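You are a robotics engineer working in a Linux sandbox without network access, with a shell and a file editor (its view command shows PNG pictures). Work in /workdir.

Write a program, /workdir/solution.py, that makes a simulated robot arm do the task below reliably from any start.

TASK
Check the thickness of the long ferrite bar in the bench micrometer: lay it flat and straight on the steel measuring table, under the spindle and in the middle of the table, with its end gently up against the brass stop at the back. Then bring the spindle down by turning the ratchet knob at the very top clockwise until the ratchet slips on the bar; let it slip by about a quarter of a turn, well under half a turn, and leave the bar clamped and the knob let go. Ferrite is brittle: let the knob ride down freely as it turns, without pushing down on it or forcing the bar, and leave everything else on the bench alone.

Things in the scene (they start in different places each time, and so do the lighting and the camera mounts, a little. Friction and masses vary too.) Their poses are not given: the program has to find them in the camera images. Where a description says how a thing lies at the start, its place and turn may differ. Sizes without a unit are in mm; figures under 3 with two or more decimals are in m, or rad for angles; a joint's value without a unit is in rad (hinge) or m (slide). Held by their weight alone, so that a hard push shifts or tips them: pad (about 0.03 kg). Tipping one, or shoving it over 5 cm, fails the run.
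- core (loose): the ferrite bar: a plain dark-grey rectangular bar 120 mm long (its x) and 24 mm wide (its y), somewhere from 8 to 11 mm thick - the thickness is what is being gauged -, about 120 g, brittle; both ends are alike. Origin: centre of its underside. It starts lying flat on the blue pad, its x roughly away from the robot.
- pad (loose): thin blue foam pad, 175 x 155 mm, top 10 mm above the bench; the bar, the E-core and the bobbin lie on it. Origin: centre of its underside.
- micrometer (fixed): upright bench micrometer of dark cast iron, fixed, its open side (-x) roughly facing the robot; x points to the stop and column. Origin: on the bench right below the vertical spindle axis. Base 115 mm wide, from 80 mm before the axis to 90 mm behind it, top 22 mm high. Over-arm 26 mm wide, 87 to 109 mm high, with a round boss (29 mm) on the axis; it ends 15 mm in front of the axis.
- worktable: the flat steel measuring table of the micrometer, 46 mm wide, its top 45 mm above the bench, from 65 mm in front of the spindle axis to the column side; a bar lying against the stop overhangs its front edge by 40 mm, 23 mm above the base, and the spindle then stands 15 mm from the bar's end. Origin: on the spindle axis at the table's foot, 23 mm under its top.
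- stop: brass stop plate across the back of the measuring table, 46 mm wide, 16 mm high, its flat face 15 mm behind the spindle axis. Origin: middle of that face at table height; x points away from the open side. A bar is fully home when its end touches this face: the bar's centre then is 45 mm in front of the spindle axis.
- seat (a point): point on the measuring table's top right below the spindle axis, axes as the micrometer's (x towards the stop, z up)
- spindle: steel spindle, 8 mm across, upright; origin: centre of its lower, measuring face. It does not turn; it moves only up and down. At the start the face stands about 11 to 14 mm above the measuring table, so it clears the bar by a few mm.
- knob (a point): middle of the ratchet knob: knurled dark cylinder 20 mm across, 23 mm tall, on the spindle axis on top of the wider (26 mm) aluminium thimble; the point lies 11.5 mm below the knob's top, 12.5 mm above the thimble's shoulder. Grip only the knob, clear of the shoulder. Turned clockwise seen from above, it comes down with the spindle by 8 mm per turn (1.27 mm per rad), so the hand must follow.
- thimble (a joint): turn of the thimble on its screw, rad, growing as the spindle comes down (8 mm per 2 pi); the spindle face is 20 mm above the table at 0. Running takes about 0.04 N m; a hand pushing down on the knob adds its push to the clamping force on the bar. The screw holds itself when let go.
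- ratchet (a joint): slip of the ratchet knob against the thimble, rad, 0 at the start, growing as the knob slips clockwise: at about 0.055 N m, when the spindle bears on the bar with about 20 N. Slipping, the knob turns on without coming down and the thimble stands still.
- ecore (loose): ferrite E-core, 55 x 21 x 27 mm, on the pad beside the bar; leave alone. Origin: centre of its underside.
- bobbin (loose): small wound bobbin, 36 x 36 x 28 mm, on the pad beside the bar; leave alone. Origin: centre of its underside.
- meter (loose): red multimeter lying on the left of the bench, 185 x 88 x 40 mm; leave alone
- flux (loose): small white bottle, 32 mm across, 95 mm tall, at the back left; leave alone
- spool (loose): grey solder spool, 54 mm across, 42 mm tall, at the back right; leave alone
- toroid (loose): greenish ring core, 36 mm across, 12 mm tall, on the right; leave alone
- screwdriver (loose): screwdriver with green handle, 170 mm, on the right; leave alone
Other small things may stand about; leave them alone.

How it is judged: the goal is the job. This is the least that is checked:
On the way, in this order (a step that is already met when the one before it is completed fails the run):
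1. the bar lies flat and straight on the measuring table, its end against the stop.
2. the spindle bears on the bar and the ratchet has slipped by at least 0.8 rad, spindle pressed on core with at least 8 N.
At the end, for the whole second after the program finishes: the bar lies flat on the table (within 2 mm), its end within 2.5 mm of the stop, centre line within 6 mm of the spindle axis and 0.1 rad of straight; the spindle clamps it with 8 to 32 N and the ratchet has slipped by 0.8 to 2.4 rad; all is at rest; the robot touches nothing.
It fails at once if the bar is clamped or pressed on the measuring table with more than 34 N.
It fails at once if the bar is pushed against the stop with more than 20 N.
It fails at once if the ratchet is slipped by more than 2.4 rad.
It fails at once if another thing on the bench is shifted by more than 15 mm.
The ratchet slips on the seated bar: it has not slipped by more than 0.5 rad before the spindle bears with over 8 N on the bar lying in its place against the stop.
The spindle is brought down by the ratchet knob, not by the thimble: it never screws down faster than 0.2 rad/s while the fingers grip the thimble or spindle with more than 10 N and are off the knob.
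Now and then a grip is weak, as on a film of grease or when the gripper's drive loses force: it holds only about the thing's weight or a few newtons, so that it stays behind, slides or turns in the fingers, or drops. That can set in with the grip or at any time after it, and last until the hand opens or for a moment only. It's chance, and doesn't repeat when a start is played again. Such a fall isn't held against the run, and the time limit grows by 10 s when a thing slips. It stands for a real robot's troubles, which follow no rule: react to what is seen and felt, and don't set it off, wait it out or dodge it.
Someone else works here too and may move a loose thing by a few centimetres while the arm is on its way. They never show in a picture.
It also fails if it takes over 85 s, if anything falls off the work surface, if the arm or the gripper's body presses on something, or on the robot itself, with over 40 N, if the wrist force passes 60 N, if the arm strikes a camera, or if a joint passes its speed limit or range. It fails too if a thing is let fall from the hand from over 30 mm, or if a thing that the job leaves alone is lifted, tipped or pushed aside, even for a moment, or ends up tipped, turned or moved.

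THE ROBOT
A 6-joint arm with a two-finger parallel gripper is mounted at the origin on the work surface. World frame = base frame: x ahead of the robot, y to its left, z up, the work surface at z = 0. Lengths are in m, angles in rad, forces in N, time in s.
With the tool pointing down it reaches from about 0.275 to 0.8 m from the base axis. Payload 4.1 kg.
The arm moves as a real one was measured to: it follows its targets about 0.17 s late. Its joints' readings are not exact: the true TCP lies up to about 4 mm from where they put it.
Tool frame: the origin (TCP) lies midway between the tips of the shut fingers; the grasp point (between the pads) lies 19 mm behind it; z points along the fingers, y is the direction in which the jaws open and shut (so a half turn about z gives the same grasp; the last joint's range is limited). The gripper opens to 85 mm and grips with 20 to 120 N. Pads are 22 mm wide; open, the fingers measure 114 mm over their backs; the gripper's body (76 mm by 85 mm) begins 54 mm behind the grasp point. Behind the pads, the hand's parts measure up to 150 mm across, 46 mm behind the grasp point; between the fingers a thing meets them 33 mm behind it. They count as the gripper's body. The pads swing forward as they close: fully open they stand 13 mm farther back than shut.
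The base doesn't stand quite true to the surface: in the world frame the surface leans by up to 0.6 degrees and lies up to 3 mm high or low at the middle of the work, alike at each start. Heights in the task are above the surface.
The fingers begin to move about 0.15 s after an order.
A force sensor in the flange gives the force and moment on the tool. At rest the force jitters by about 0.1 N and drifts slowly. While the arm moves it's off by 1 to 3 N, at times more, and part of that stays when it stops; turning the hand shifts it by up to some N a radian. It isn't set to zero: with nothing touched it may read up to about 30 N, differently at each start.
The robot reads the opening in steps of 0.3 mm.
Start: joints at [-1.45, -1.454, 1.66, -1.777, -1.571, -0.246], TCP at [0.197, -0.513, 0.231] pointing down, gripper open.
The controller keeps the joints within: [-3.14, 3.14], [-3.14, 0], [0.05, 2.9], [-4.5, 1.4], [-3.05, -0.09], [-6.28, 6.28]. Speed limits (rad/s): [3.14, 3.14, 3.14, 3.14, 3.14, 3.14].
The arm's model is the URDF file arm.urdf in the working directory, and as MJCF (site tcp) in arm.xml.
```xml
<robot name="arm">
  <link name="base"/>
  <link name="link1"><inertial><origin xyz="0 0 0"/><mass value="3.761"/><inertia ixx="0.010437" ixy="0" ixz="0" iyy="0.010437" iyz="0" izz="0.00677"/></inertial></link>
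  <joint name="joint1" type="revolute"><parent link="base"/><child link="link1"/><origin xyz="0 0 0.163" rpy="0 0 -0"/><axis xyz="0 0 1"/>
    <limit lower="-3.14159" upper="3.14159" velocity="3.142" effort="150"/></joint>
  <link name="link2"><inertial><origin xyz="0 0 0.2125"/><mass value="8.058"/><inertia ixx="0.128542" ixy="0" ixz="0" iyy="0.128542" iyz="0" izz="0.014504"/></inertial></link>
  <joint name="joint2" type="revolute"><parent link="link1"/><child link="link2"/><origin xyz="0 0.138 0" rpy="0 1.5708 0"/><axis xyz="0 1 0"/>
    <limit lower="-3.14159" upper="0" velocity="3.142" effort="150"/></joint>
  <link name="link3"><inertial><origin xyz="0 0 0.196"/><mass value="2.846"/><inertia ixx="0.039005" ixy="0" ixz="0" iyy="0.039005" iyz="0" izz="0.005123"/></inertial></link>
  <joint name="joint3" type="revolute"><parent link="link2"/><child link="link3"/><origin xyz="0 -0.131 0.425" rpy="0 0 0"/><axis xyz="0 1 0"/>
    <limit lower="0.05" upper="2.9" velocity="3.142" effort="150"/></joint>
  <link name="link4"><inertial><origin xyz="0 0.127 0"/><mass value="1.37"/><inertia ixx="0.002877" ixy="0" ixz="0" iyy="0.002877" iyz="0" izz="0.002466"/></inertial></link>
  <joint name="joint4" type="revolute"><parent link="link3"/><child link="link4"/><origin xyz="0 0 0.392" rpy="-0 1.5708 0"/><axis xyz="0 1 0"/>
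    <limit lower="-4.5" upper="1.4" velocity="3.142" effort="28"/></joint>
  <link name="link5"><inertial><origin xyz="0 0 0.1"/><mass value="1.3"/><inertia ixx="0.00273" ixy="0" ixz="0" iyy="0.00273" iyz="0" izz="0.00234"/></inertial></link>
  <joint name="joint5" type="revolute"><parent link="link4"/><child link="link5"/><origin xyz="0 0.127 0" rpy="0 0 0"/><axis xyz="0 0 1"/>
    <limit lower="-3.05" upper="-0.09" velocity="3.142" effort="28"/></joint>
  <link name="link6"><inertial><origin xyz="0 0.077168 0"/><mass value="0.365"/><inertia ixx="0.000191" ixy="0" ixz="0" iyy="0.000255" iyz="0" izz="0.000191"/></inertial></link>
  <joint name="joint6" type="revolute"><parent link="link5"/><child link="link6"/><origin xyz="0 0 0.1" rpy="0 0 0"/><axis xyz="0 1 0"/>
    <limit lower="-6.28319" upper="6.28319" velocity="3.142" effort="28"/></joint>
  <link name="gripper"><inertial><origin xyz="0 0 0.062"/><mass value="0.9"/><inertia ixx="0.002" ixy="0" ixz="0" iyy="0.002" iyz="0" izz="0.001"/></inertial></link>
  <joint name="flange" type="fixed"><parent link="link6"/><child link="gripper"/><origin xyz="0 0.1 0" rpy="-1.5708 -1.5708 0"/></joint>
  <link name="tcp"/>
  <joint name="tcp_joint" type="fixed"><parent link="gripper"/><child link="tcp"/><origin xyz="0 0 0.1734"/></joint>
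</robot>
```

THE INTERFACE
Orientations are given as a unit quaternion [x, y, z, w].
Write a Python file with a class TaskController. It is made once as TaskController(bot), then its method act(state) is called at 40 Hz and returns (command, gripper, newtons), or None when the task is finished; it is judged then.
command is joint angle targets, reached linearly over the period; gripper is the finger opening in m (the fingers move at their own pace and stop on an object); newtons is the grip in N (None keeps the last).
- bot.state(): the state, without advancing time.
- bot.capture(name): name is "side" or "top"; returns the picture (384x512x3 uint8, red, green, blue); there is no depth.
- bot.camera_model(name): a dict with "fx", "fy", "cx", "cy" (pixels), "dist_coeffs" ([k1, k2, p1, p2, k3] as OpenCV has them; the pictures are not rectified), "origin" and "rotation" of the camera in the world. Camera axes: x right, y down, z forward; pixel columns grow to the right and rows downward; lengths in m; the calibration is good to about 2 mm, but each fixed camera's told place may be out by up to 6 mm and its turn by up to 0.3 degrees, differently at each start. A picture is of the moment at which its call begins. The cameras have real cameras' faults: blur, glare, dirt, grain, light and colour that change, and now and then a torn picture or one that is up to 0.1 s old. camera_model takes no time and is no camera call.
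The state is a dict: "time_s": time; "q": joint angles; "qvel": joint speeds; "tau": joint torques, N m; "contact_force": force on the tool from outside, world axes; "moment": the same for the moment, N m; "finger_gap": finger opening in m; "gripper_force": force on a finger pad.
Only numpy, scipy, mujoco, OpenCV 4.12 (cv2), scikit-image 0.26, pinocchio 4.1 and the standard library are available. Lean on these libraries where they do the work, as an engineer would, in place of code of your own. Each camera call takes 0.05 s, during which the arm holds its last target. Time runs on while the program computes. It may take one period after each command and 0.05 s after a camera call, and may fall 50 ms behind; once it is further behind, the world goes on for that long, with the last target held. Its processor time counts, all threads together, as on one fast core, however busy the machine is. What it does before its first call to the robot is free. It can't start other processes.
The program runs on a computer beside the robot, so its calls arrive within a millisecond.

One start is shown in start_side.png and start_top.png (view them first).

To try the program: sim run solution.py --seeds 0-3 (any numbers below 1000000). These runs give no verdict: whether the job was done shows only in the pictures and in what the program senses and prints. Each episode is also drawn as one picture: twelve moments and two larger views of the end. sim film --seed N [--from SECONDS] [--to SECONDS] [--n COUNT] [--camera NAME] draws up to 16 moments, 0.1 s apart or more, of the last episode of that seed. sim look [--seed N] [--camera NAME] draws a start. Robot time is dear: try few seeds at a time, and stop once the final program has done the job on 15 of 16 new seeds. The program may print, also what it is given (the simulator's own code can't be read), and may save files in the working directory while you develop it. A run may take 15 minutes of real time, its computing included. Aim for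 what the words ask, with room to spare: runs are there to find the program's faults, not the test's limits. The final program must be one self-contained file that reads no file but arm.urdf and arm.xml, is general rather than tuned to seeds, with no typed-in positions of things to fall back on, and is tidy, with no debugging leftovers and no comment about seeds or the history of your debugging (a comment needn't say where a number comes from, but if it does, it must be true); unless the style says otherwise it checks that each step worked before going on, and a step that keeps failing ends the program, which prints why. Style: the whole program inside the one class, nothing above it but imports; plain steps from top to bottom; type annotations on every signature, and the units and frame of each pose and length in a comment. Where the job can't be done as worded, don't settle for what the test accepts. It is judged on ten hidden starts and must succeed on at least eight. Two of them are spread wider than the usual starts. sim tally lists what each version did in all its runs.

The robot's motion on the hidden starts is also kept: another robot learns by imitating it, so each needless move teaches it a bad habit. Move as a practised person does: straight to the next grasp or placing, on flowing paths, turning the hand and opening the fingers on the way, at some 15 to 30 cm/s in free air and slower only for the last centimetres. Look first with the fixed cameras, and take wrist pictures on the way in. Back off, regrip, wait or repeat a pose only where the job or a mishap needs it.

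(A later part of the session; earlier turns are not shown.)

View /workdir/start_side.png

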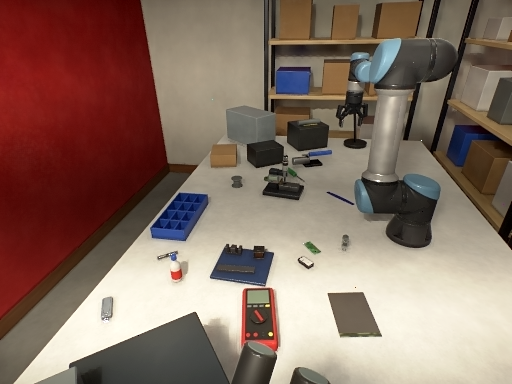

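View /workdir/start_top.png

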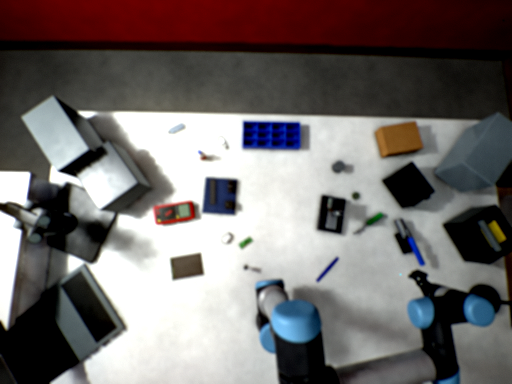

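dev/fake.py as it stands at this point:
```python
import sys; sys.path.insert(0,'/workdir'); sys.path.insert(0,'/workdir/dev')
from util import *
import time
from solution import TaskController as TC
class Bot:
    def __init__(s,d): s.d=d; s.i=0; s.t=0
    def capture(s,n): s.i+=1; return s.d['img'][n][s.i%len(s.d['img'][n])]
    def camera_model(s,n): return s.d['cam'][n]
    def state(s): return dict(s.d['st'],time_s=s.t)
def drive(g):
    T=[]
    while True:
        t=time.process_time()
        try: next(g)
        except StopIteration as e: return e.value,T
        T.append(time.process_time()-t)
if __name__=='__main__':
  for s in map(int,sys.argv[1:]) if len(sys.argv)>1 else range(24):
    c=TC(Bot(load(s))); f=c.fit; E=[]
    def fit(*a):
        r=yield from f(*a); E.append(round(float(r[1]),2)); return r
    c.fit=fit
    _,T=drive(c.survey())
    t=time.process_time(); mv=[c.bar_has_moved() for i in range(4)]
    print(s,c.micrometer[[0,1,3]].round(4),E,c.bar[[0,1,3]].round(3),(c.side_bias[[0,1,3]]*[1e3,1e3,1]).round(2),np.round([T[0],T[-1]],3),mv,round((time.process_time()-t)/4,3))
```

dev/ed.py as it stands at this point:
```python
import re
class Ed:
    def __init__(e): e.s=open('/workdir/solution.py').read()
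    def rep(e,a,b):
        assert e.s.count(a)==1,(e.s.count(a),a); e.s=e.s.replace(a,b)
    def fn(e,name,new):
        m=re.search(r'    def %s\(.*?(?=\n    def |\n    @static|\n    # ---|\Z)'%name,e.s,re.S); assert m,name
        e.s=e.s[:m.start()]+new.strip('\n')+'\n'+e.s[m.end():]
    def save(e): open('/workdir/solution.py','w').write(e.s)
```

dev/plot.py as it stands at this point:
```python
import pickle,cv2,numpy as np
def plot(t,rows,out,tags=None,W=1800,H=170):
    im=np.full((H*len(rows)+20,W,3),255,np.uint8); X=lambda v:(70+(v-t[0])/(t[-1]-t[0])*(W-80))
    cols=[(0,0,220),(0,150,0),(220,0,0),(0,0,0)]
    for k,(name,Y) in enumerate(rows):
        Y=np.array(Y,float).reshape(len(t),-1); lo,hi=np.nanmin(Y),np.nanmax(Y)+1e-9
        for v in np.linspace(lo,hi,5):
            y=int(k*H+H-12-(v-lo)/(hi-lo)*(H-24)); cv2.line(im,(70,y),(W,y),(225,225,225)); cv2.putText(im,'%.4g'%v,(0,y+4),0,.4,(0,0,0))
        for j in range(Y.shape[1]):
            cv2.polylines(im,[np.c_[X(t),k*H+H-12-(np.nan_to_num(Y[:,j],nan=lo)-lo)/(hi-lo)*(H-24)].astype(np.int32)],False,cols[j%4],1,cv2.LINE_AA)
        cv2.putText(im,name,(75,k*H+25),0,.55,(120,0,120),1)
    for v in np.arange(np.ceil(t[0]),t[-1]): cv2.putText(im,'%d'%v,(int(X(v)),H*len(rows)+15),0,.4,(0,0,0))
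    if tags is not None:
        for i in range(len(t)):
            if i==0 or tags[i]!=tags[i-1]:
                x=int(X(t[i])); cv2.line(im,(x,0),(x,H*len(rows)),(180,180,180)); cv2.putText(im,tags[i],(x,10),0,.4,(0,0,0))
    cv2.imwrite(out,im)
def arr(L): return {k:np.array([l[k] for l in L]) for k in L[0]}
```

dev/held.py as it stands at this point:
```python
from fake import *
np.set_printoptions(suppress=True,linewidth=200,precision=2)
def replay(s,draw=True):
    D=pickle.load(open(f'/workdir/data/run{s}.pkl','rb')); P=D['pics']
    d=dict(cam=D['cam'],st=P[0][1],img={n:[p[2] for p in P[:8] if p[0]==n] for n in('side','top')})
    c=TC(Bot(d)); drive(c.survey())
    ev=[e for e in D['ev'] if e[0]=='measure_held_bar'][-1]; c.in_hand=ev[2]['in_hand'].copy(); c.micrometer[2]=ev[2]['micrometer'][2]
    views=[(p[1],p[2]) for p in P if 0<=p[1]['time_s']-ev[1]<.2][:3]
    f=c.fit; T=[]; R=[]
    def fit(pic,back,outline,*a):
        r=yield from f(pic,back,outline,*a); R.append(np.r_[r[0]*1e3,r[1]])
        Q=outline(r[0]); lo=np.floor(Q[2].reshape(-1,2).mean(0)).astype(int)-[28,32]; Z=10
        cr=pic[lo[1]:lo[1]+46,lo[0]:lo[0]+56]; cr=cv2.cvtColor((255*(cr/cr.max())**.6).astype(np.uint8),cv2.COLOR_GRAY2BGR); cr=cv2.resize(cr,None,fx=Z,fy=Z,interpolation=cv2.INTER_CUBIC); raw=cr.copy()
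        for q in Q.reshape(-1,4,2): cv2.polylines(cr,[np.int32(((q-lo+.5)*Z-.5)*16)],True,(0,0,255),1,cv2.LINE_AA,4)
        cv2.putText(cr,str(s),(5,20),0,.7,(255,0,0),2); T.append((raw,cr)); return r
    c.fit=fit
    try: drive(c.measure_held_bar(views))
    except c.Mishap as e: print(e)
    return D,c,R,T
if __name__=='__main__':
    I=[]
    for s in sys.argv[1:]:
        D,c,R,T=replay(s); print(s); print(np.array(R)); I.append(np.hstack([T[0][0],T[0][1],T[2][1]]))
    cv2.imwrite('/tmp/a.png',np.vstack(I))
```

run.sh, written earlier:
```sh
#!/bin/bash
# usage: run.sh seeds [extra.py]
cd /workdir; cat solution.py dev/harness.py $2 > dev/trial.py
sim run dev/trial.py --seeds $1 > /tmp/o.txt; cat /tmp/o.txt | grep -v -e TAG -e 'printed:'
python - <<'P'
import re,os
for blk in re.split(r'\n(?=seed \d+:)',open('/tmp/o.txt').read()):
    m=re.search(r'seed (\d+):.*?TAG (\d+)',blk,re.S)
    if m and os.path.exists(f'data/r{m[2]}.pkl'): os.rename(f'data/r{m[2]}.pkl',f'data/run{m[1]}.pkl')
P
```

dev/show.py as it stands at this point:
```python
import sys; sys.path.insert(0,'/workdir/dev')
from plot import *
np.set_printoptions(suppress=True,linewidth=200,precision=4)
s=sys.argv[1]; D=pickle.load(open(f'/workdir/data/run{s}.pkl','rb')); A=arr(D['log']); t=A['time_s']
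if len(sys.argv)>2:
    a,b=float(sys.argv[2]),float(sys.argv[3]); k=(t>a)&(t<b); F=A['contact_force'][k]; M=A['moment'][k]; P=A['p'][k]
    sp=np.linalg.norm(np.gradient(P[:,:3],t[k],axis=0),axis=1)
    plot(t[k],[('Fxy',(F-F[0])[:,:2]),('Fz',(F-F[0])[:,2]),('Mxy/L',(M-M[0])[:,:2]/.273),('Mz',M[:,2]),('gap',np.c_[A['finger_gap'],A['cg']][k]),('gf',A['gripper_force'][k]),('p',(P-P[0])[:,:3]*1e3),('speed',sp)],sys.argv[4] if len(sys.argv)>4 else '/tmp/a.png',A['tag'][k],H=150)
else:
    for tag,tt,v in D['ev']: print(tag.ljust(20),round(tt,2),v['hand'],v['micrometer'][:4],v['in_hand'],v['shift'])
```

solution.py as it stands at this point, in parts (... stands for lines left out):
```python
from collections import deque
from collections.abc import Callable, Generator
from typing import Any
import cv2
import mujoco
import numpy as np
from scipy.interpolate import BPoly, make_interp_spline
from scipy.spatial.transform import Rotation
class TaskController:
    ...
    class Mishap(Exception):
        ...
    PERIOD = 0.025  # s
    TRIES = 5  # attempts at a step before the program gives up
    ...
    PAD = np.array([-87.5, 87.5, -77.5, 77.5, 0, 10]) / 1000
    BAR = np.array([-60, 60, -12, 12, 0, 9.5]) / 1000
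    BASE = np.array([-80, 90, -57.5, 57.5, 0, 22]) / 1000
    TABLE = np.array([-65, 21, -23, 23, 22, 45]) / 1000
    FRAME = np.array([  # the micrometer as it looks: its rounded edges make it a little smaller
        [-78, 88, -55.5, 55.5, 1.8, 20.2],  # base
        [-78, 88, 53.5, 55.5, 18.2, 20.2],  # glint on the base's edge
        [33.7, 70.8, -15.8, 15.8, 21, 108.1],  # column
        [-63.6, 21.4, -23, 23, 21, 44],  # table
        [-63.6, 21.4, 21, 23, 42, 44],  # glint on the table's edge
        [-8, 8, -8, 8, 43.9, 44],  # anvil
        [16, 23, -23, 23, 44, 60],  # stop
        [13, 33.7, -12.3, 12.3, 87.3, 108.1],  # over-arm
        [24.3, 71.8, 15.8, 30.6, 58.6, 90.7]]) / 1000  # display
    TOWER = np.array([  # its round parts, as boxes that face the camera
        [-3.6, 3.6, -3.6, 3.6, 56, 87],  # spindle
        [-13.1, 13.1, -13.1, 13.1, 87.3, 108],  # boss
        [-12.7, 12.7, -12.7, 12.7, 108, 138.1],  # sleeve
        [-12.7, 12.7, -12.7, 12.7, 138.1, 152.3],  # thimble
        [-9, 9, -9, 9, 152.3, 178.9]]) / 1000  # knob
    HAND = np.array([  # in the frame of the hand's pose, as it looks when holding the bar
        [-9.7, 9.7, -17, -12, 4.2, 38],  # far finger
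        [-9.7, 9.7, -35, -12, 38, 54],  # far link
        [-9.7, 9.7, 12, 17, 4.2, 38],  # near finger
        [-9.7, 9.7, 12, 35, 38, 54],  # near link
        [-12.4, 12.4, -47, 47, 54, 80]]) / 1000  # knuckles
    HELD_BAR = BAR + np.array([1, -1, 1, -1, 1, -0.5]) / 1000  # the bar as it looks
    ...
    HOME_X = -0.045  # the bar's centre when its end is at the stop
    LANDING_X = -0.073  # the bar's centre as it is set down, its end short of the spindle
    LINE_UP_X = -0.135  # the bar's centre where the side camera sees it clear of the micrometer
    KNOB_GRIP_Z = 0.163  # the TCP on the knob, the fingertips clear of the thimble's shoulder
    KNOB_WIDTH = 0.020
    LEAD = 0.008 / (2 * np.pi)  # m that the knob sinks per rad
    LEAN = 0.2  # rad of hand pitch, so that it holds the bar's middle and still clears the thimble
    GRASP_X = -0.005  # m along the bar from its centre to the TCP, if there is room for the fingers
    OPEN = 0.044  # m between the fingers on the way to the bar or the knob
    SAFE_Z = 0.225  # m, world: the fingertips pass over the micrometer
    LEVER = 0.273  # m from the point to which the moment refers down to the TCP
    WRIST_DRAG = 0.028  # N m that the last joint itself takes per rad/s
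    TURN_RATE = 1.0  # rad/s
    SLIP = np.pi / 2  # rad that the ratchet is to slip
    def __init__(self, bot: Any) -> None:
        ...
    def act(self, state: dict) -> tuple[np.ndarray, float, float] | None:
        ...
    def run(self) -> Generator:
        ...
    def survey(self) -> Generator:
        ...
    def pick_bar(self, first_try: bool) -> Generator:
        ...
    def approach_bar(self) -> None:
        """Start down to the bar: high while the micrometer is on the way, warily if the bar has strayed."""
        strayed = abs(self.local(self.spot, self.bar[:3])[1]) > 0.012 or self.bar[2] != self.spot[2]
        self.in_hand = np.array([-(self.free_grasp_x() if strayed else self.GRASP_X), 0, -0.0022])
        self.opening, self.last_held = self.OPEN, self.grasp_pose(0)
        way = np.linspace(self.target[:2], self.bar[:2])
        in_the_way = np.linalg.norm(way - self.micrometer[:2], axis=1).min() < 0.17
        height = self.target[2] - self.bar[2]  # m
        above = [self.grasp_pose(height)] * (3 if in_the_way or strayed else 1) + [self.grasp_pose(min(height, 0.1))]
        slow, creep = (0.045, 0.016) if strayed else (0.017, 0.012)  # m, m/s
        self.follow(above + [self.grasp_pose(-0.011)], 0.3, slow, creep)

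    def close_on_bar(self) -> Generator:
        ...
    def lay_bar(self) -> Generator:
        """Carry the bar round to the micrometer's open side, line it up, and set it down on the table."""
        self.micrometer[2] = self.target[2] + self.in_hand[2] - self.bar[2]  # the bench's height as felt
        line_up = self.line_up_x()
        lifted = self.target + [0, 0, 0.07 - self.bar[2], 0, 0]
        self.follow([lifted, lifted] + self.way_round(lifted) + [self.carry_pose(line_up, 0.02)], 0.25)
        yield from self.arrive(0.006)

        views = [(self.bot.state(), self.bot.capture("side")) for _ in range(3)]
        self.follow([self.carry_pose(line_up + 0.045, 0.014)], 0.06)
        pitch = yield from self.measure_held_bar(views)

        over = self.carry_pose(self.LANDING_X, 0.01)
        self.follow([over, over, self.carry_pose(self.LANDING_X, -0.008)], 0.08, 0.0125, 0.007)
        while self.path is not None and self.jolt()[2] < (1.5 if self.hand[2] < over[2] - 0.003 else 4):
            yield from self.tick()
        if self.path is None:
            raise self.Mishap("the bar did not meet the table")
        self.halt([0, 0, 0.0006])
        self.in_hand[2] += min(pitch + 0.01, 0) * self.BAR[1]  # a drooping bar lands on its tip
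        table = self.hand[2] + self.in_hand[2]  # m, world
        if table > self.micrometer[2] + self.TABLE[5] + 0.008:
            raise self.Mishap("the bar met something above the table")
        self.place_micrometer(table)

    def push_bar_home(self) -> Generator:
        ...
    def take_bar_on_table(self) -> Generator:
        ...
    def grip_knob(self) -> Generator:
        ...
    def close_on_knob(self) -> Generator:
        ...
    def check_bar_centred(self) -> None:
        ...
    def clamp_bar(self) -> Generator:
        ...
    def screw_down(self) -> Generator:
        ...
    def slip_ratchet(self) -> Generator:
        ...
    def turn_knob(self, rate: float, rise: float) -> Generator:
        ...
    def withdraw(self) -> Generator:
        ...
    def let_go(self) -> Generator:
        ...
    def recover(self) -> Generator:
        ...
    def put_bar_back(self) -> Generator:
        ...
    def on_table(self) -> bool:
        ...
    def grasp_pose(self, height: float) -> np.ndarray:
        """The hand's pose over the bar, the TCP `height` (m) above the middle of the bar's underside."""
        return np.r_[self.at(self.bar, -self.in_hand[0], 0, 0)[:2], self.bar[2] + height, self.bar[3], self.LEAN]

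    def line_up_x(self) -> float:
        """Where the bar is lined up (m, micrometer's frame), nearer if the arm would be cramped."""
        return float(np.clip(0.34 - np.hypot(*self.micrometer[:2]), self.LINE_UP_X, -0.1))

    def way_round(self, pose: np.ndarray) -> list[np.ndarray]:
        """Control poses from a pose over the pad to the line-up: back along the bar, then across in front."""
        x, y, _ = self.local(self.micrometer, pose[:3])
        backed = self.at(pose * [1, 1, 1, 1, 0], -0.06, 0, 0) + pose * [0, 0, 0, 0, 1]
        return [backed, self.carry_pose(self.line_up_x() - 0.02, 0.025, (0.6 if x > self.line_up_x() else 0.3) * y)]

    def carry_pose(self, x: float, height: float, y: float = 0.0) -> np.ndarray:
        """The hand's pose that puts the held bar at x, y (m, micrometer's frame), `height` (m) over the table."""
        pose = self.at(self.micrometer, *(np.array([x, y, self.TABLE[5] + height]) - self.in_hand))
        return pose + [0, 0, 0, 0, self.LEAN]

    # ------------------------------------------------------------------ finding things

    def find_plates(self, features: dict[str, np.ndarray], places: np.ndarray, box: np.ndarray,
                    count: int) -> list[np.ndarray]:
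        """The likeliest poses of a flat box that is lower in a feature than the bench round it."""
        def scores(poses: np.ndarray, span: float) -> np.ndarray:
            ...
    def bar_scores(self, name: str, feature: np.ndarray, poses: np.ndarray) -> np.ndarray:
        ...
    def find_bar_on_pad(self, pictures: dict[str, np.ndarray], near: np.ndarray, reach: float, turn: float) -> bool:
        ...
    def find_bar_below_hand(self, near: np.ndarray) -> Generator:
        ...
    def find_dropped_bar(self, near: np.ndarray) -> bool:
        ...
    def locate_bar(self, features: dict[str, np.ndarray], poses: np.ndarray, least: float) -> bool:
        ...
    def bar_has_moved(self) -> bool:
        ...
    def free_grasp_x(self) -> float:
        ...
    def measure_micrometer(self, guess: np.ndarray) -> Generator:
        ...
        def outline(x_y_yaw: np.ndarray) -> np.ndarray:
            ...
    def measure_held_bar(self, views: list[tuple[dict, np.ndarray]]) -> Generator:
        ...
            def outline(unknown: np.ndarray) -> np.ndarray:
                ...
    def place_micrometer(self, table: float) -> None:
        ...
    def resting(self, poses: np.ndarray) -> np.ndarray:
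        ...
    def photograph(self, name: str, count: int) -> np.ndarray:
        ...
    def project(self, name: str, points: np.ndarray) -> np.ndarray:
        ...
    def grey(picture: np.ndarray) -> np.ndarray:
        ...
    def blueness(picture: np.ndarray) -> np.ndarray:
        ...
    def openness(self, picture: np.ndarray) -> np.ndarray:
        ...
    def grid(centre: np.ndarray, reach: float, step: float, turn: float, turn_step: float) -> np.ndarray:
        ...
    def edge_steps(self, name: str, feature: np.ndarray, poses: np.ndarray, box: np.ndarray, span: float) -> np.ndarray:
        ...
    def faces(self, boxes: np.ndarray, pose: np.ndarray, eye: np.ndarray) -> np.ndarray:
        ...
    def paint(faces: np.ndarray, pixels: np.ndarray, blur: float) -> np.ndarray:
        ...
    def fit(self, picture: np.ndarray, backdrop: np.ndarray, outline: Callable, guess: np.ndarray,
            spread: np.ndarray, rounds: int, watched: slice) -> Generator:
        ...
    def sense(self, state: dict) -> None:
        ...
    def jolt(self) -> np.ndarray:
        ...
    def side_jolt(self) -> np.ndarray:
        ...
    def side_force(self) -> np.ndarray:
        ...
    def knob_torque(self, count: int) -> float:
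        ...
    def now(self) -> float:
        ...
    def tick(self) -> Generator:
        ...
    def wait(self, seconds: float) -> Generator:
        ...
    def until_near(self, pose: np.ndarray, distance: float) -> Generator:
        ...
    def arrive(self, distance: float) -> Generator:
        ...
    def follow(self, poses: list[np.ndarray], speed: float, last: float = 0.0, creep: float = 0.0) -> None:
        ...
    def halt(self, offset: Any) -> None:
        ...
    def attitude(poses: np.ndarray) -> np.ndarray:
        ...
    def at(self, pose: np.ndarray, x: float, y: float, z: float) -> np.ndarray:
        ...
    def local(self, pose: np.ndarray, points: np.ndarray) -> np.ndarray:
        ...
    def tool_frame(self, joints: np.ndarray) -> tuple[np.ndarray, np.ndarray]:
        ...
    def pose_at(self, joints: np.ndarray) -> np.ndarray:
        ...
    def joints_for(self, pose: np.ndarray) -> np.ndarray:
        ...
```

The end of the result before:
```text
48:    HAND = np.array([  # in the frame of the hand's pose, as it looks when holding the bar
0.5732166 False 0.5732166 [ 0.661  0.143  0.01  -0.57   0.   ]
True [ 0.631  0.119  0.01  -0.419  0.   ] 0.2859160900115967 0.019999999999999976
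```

```bash
cd /workdir; sed -i 's/or self.bar\[2\] != self.spot\[2\]/or abs(self.bar[2] - self.spot[2]) > 0.003/' solution.py; cat > dev/paths.py <<'E'
from fake import *
np.set_printoptions(suppress=True,precision=3,linewidth=200)
rng=np.random.default_rng(0); d=load(0)
def boxpts(b,n=4): return np.stack(np.meshgrid(*[np.linspace(b[2*i],b[2*i+1],n) for i in range(3)]),-1).reshape(-1,3)
def dist(p,b): b=b.reshape(3,2); return np.linalg.norm(np.maximum(np.maximum(b[:,0]-p,p-b[:,1]),0),axis=-1).min()
HB=np.vstack([boxpts(np.array(b)/1e3) for b in([-11,11,-35,35,0,40],[-19,19,-70,70,45,75],[-38,38,-43,43,73,170],[-42,42,-42,42,170,330])])
BP=boxpts(TC.BAR,5); MB=np.array([[-15,75,-20,32,45,110],[-14,14,-14,14,87,184],[-65,21,-23,23,0,45],[-80,90,-58,58,0,22]])/1e3
def track(c):
    t=np.arange(c.path.t[0],c.path.t[-1]+.5,.025); X=c.path(np.minimum(t,c.path.t[-1])); Y=X.copy()
    for i in range(1,len(X)): Y[i]=Y[i-1]+(X[i]-Y[i-1])*.145
    return Y,c.path.t[-1]-c.path.t[0]
R=[];im=np.full((900,1500,3),255,np.uint8); n=0
while len(R)<150:
    def pos(): 
        while True:
            p=rng.uniform([.44,-.33],[.7,.33])
            if .46<np.hypot(*p)<.74: return p
    p,m=pos(),pos()
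    if abs(p[1]-m[1])<.18: continue
    c=TC(Bot(d)); c.pad=np.r_[p,0,rng.uniform(-.7,.7),0]; c.micrometer=np.r_[m,0,rng.uniform(-.45,.45),0]
    c.bar=c.at(c.pad,0,.025,.01); c.bar[3]+=rng.uniform(-.28,.28); c.spot=c.bar.copy()
    c.approach_bar(); Y0,T0=track(c); c.path=None
    a=min(dist(c.local(c.micrometer,HB@c.attitude(y).T+y[:3]),b) for y in Y0[::2] for b in MB)
    c.target=c.grasp_pose(.0022); g=c.lay_bar(); next(g); Y,T=track(c)
    bar=[(BP+c.in_hand)@c.attitude(y*[1,1,1,1,0]).T+y[:3] for y in Y]
    h=min(dist(c.local(c.micrometer,HB@c.attitude(y).T+y[:3]),b) for y in Y for b in MB)
    bm=min(dist(c.local(c.micrometer,q),b) for q in bar for b in MB)
    ob=np.array([-78,78,-72,-32,0,38])/1e3; bo=min(dist(c.local(c.pad,q),ob) for q in bar)
    over=sum(dist(c.local(c.pad,q)*[1,1,0],ob)<.005 for q in bar)*.025
    Q=np.array([c.joints_for(y) for y in np.vstack([Y0,Y])])
    R.append([a,h,bm,bo,over,np.hypot(Y[:,0],Y[:,1]).min(),Q[:,2].max(),Q[-1,5],T0,T])
    if n<15:
        o=np.array([n%5*300+150,n//5*300+440]); f=lambda P:np.int32(o-P[:,[1,0]]*[400,560]*[1,1]*np.array([1,400/560])-[0,60]); n+=1
        for pose,b in((c.pad,c.PAD),(c.pad,ob),(c.micrometer,c.BASE),(c.bar,c.BAR)):
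            cv2.polylines(im,[f(np.array([c.at(pose,b[i],b[j],0) for i,j in((0,2),(1,2),(1,3),(0,3))]))],True,(0,0,0))
        cv2.polylines(im,[f(Y)],False,(0,0,255))
R=np.array(R); print('approach hand-mic, carry hand-mic, bar-mic, bar-things, s over things, rmin, q3max, q6, T0, T'); print(R.min(0)); print(np.median(R,0)); print(R.max(0)); cv2.imwrite('/tmp/a.png',im)
E
OMP_NUM_THREADS=1 python dev/paths.py
```

View /tmp/a.png

```text
approach hand-mic, carry hand-mic, bar-mic, bar-things, s over things, rmin, q3max, q6, T0, T
[ 0.024  0.007  0.02   0.02   0.     0.308  2.035 -1.38   3.5    1.223]
[ 0.157  0.066  0.022  0.031  0.     0.448  2.353 -0.271  4.492  2.227]
[0.462 0.069 0.023 0.045 0.6   0.559 2.648 1.108 5.7   3.583]
```

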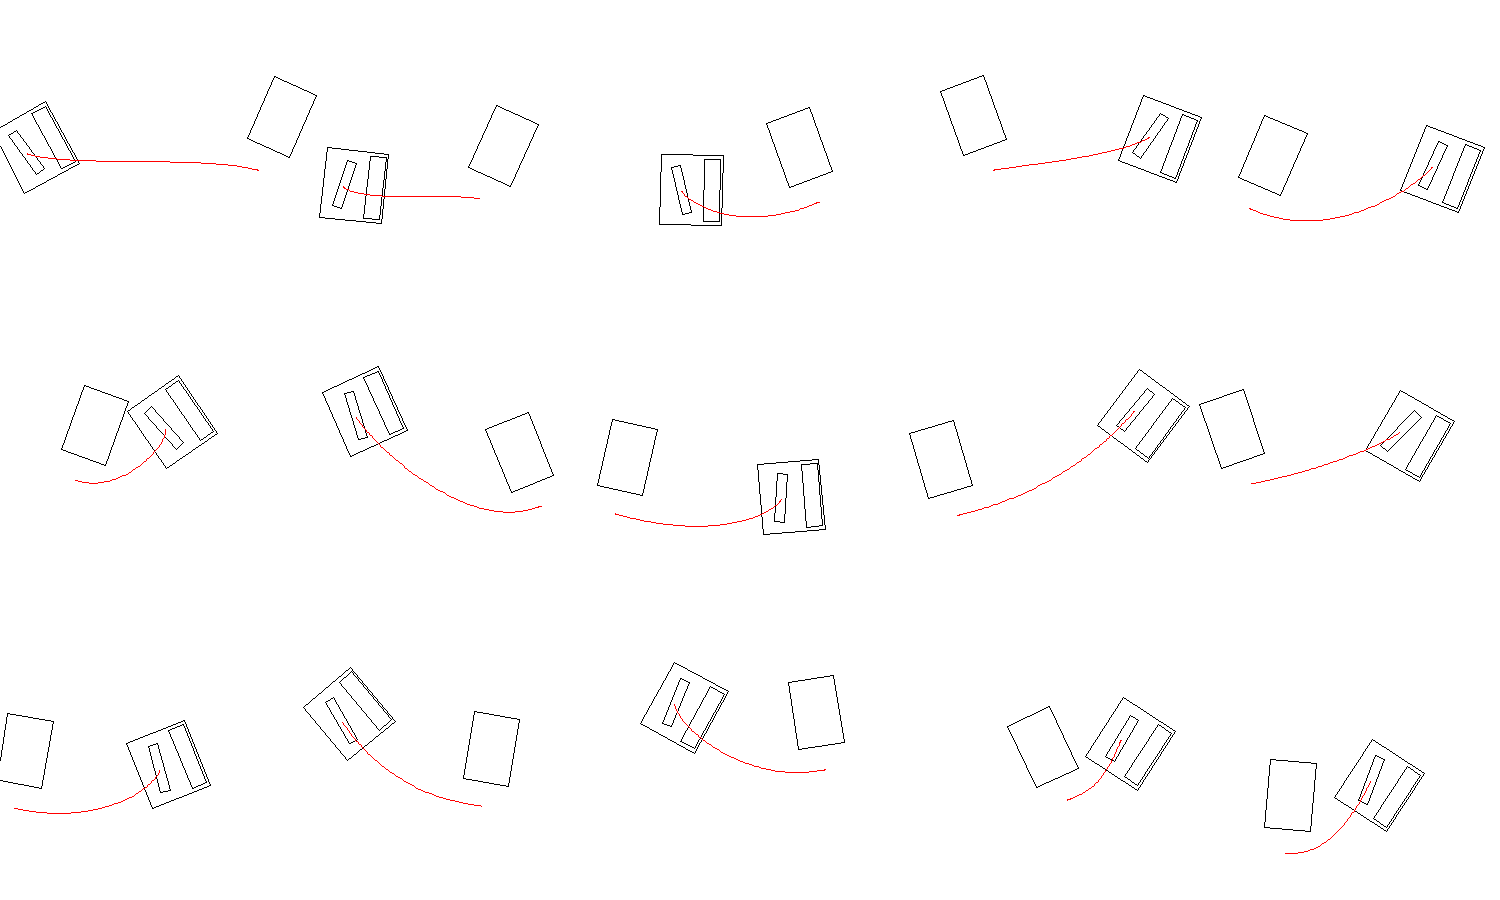

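```bash
cd /workdir; python - <<'E'
import sys; sys.path.insert(0,'dev')
from ed import *
e=Ed()
e.fn('way_round','''
    def way_round(self, pose: np.ndarray) -> list[np.ndarray]:
        """Control poses from a pose to the line-up: round the other things on the pad, then across in front."""
        x, y, _ = self.local(self.micrometer, pose[:3])
        in_front = self.carry_pose(self.line_up_x() - 0.02, 0.025, (0.75 if x > self.line_up_x() else 0.3) * y)
        others_side, goal_side = self.local(self.spot, np.array([self.pad[:3], in_front[:3]]))[:, 1]
        if others_side * goal_side < 0 or np.linalg.norm(pose[:2] - self.spot[:2]) > 0.05:
            return [pose, in_front]
        back = np.clip(np.hypot(*pose[:2]) - 0.32, 0.05, 0.19)  # m
        return [pose + np.r_[-back * self.attitude(self.spot)[:, 0], 0, 0]] * 3 + [in_front]
''')
e.rep("[lifted, lifted] + self.way_round","[lifted, lifted] + self.way_round")
e.save()
E
sed -i 's/print(np.median(R,0));/print(np.median(R,0)); print(R.mean(0));/' dev/paths.py; OMP_NUM_THREADS=1 python dev/paths.py
```

View /tmp/a.png

```text
approach hand-mic, carry hand-mic, bar-mic, bar-things, s over things, rmin, q3max, q6, T0, T
[ 0.024  0.007  0.02   0.026  0.     0.298  2.04  -1.38   3.5    1.184]
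[ 0.157  0.068  0.022  0.034  0.     0.424  2.406 -0.271  4.492  2.44 ]
[ 0.171  0.063  0.022  0.035  0.07   0.426  2.398 -0.246  4.544  2.438]
[0.462 0.069 0.023 0.045 0.475 0.569 2.665 1.108 5.7   3.688]
```

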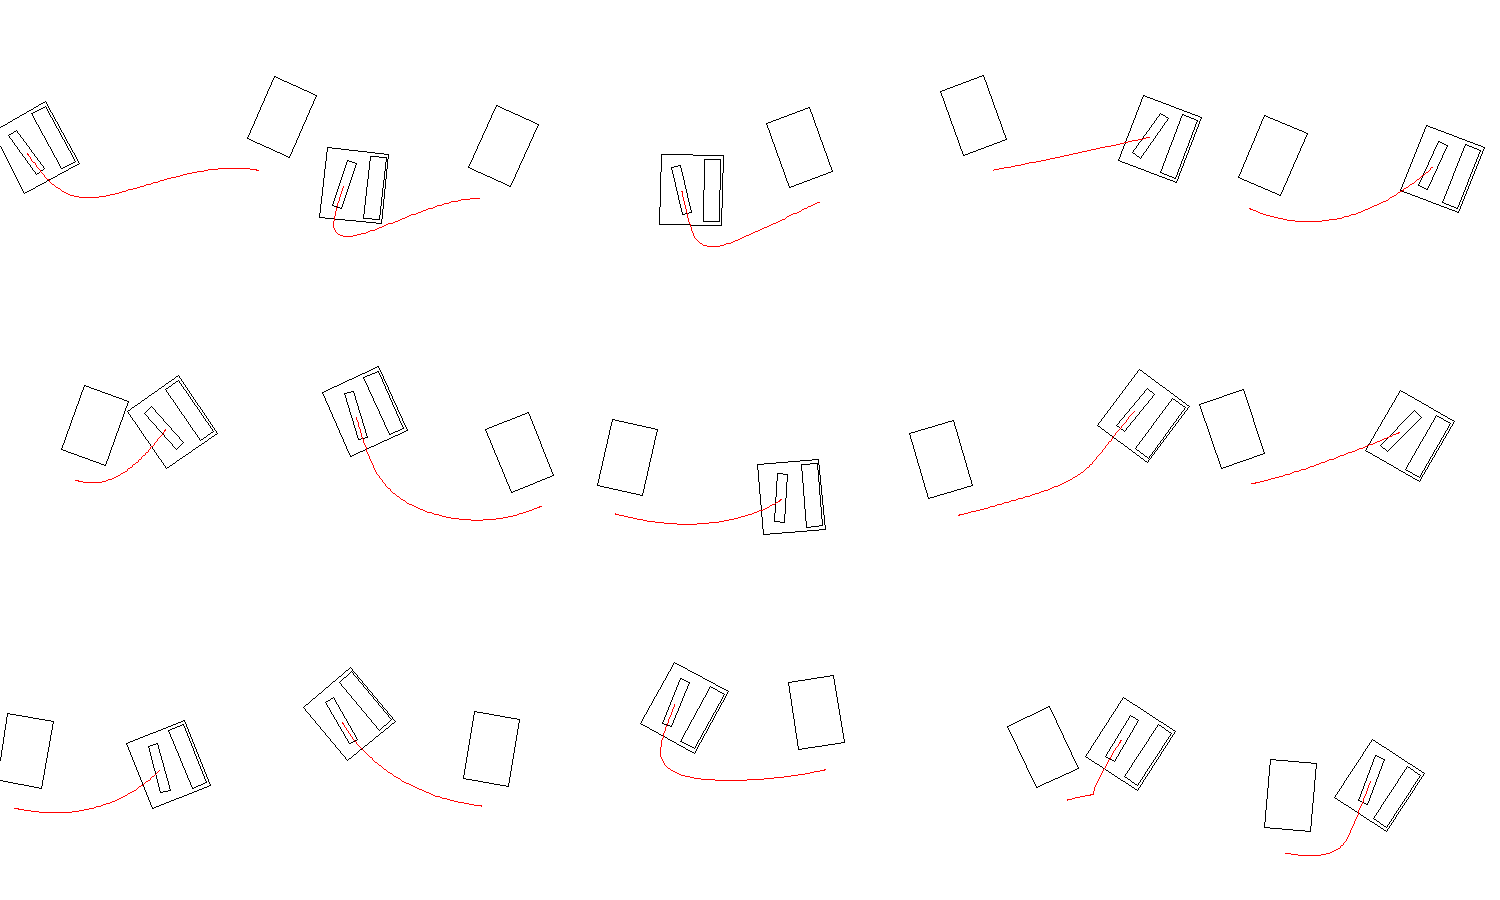

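```bash
cd /workdir; python - <<'E'
import sys; sys.path.insert(0,'dev')
from ed import *
e=Ed()
e.fn('way_round','''
    def way_round(self, pose: np.ndarray) -> list[np.ndarray]:
        """Control poses from a pose to the line-up: a little back along the bar, then across in front."""
        x, y, _ = self.local(self.micrometer, pose[:3])
        backed = pose + np.r_[-0.05 * self.attitude(self.spot)[:, 0], 0, 0]
        beside = y * np.interp(x, [-0.15, 0.15], [0.3, 1.2])  # m; wider when coming from behind the micrometer
        return [backed, self.carry_pose(self.line_up_x() - 0.02, 0.025, beside)]
''')
e.save()
E
OMP_NUM_THREADS=1 python dev/paths.py; dev/run.sh 5-8; python dev/summ.py 5 6 7 8
```

```text
approach hand-mic, carry hand-mic, bar-mic, bar-things, s over things, rmin, q3max, q6, T0, T
[ 0.024  0.032  0.02   0.02   0.     0.237  2.056 -1.381  3.5    1.213]
[ 0.157  0.068  0.022  0.032  0.     0.442  2.373 -0.271  4.492  2.265]
[ 0.171  0.065  0.022  0.032  0.145  0.434  2.379 -0.246  4.544  2.313]
[0.462 0.069 0.023 0.045 0.6   0.561 2.756 1.108 5.7   3.889]
seed 5: ran (27.38 s, 0.23 s of it while the program computed)
  peaks (forces smoothed over 0.04 s; joint_speed as a share of its limit): {'wrist_N': 7.59, 'joint_speed': 0.63}
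    Gripping the knob anew: the fingers slide on the knob.
seed 6: ran (20.47 s, 0.22 s of it while the program computed)
  peaks (forces smoothed over 0.04 s; joint_speed as a share of its limit): {'wrist_N': 8.08, 'joint_speed': 0.32}
seed 7: ran (22.23 s, 0.23 s of it while the program computed)
  peaks (forces smoothed over 0.04 s; joint_speed as a share of its limit): {'wrist_N': 6.74, 'joint_speed': 0.32}
seed 8: ran (21.02 s, 0.2 s of it while the program computed)
  peaks (forces smoothed over 0.04 s; joint_speed as a share of its limit): {'wrist_N': 6.61, 'joint_speed': 0.32}
seed 5 drawn, picture: /workdir/pics/film_43_5.png
seed 6 drawn, picture: /workdir/pics/film_43_6.png
seed 7 drawn, picture: /workdir/pics/film_43_7.png
seed 8 drawn, picture: /workdir/pics/film_43_8.png
4 run
   5 padz   8.4 pk  7.5 | land dz -3.4 pk 3.8 slideFz -0.2 stop  4.0 short -0.7 s  3.5 sag  0.0 | knob dy -2.4 axis-vision [ 3.3 -2.7] knee 0.35 slip 1.58 run 0.116 slipT 0.061 Fz 2.8 T 26.1
   6 padz   6.0 pk 10.8 | land dz  2.6 pk 6.8 slideFz -0.1 stop  4.3 short  1.7 s -0.2 sag  0.3 | knob dy  0.5 axis-vision [0.5 0.6] knee 2.60 slip 1.58 run 0.044 slipT 0.063 Fz 3.8 T 19.2
   7 padz   7.3 pk  9.0 | land dz -0.9 pk 5.1 slideFz -0.2 stop  4.2 short  0.7 s  7.5 sag  0.5 | knob dy  0.4 axis-vision [-0.2  0.4] knee 2.60 slip 1.58 run 0.040 slipT 0.058 Fz 3.9 T 20.9
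   8 padz   4.8 pk  8.7 | land dz  2.8 pk 5.8 slideFz  0.0 stop  3.4 short -0.2 s  1.1 sag  0.7 | knob dy -0.2 axis-vision [ 1.8 -0.3] knee 2.85 slip 1.58 run 0.041 slipT 0.061 Fz 3.0 T 19.7
```

```bash
cd /workdir; cat > dev/kn.py <<'E'
import sys; sys.path.insert(0,'/workdir/dev')
from plot import *
A=arr(pickle.load(open(f'/workdir/data/run{sys.argv[1]}.pkl','rb'))['log']); t=A['time_s']; k=t>t[A['tag']=='close_on_knob'][0]; P=A['p'][k]
plot(t[k],[('torque',(A['tau'][k,5]-.028*A['qvel'][k,5]).clip(-.03,.12)),('Mz',A['moment'][k,2]),('Mxy/L',A['moment'][k,:2]/.273),('Fz',A['contact_force'][k,2]),('gf',A['gripper_force'][k]),('yaw',P[:,3]),('z',(P[:,2]*1e3).clip(0,P[0,2]*1e3+2)),('xy',(P-P[0])[:,:2]*1e3)],sys.argv[2],A['tag'][k],H=135)
E
python dev/kn.py 5 /tmp/a.png; python dev/held.py 5 7 8 6 4; python - <<'E'
E
```

```bash
cd /workdir; sleep 15; python dev/kn.py 5 /tmp/b.png
```

View /tmp/b.png

```text
5
[[-2.45 -1.12 -1.57 -1.26 -2.48  0.98]
 [-2.21 -1.26 -1.46 -1.43 -4.91  0.98]
 [-2.37 -1.29 -1.32 -1.25 -5.19  0.98]]
7
[[ -4.68  -0.97   2.16   0.53 -15.47   0.98]
 [ -4.3   -0.96   2.56   0.52 -18.53   0.98]
 [ -4.47  -0.88   2.45   0.63 -19.22   0.97]]
8
[[  0.07  -6.11  -4.36   0.38 -24.77   0.99]
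 [  0.45  -6.22  -3.86   0.12 -19.83   0.99]
 [  0.74  -6.27  -3.83   0.26 -21.11   0.99]]
6
[[ -2.05  -0.04  -5.09  -0.03 -15.59   0.97]
 [ -2.11  -0.02  -5.17   0.03 -14.64   0.97]
 [ -2.11  -0.05  -5.23   0.1  -16.02   0.98]]
4
[[ -4.25   1.88  -1.7    0.13  -9.42   0.97]
 [ -4.37   1.73  -2.55   0.26 -11.06   0.97]
 [ -4.84   1.55  -2.92   0.29  -9.17   0.97]]
```

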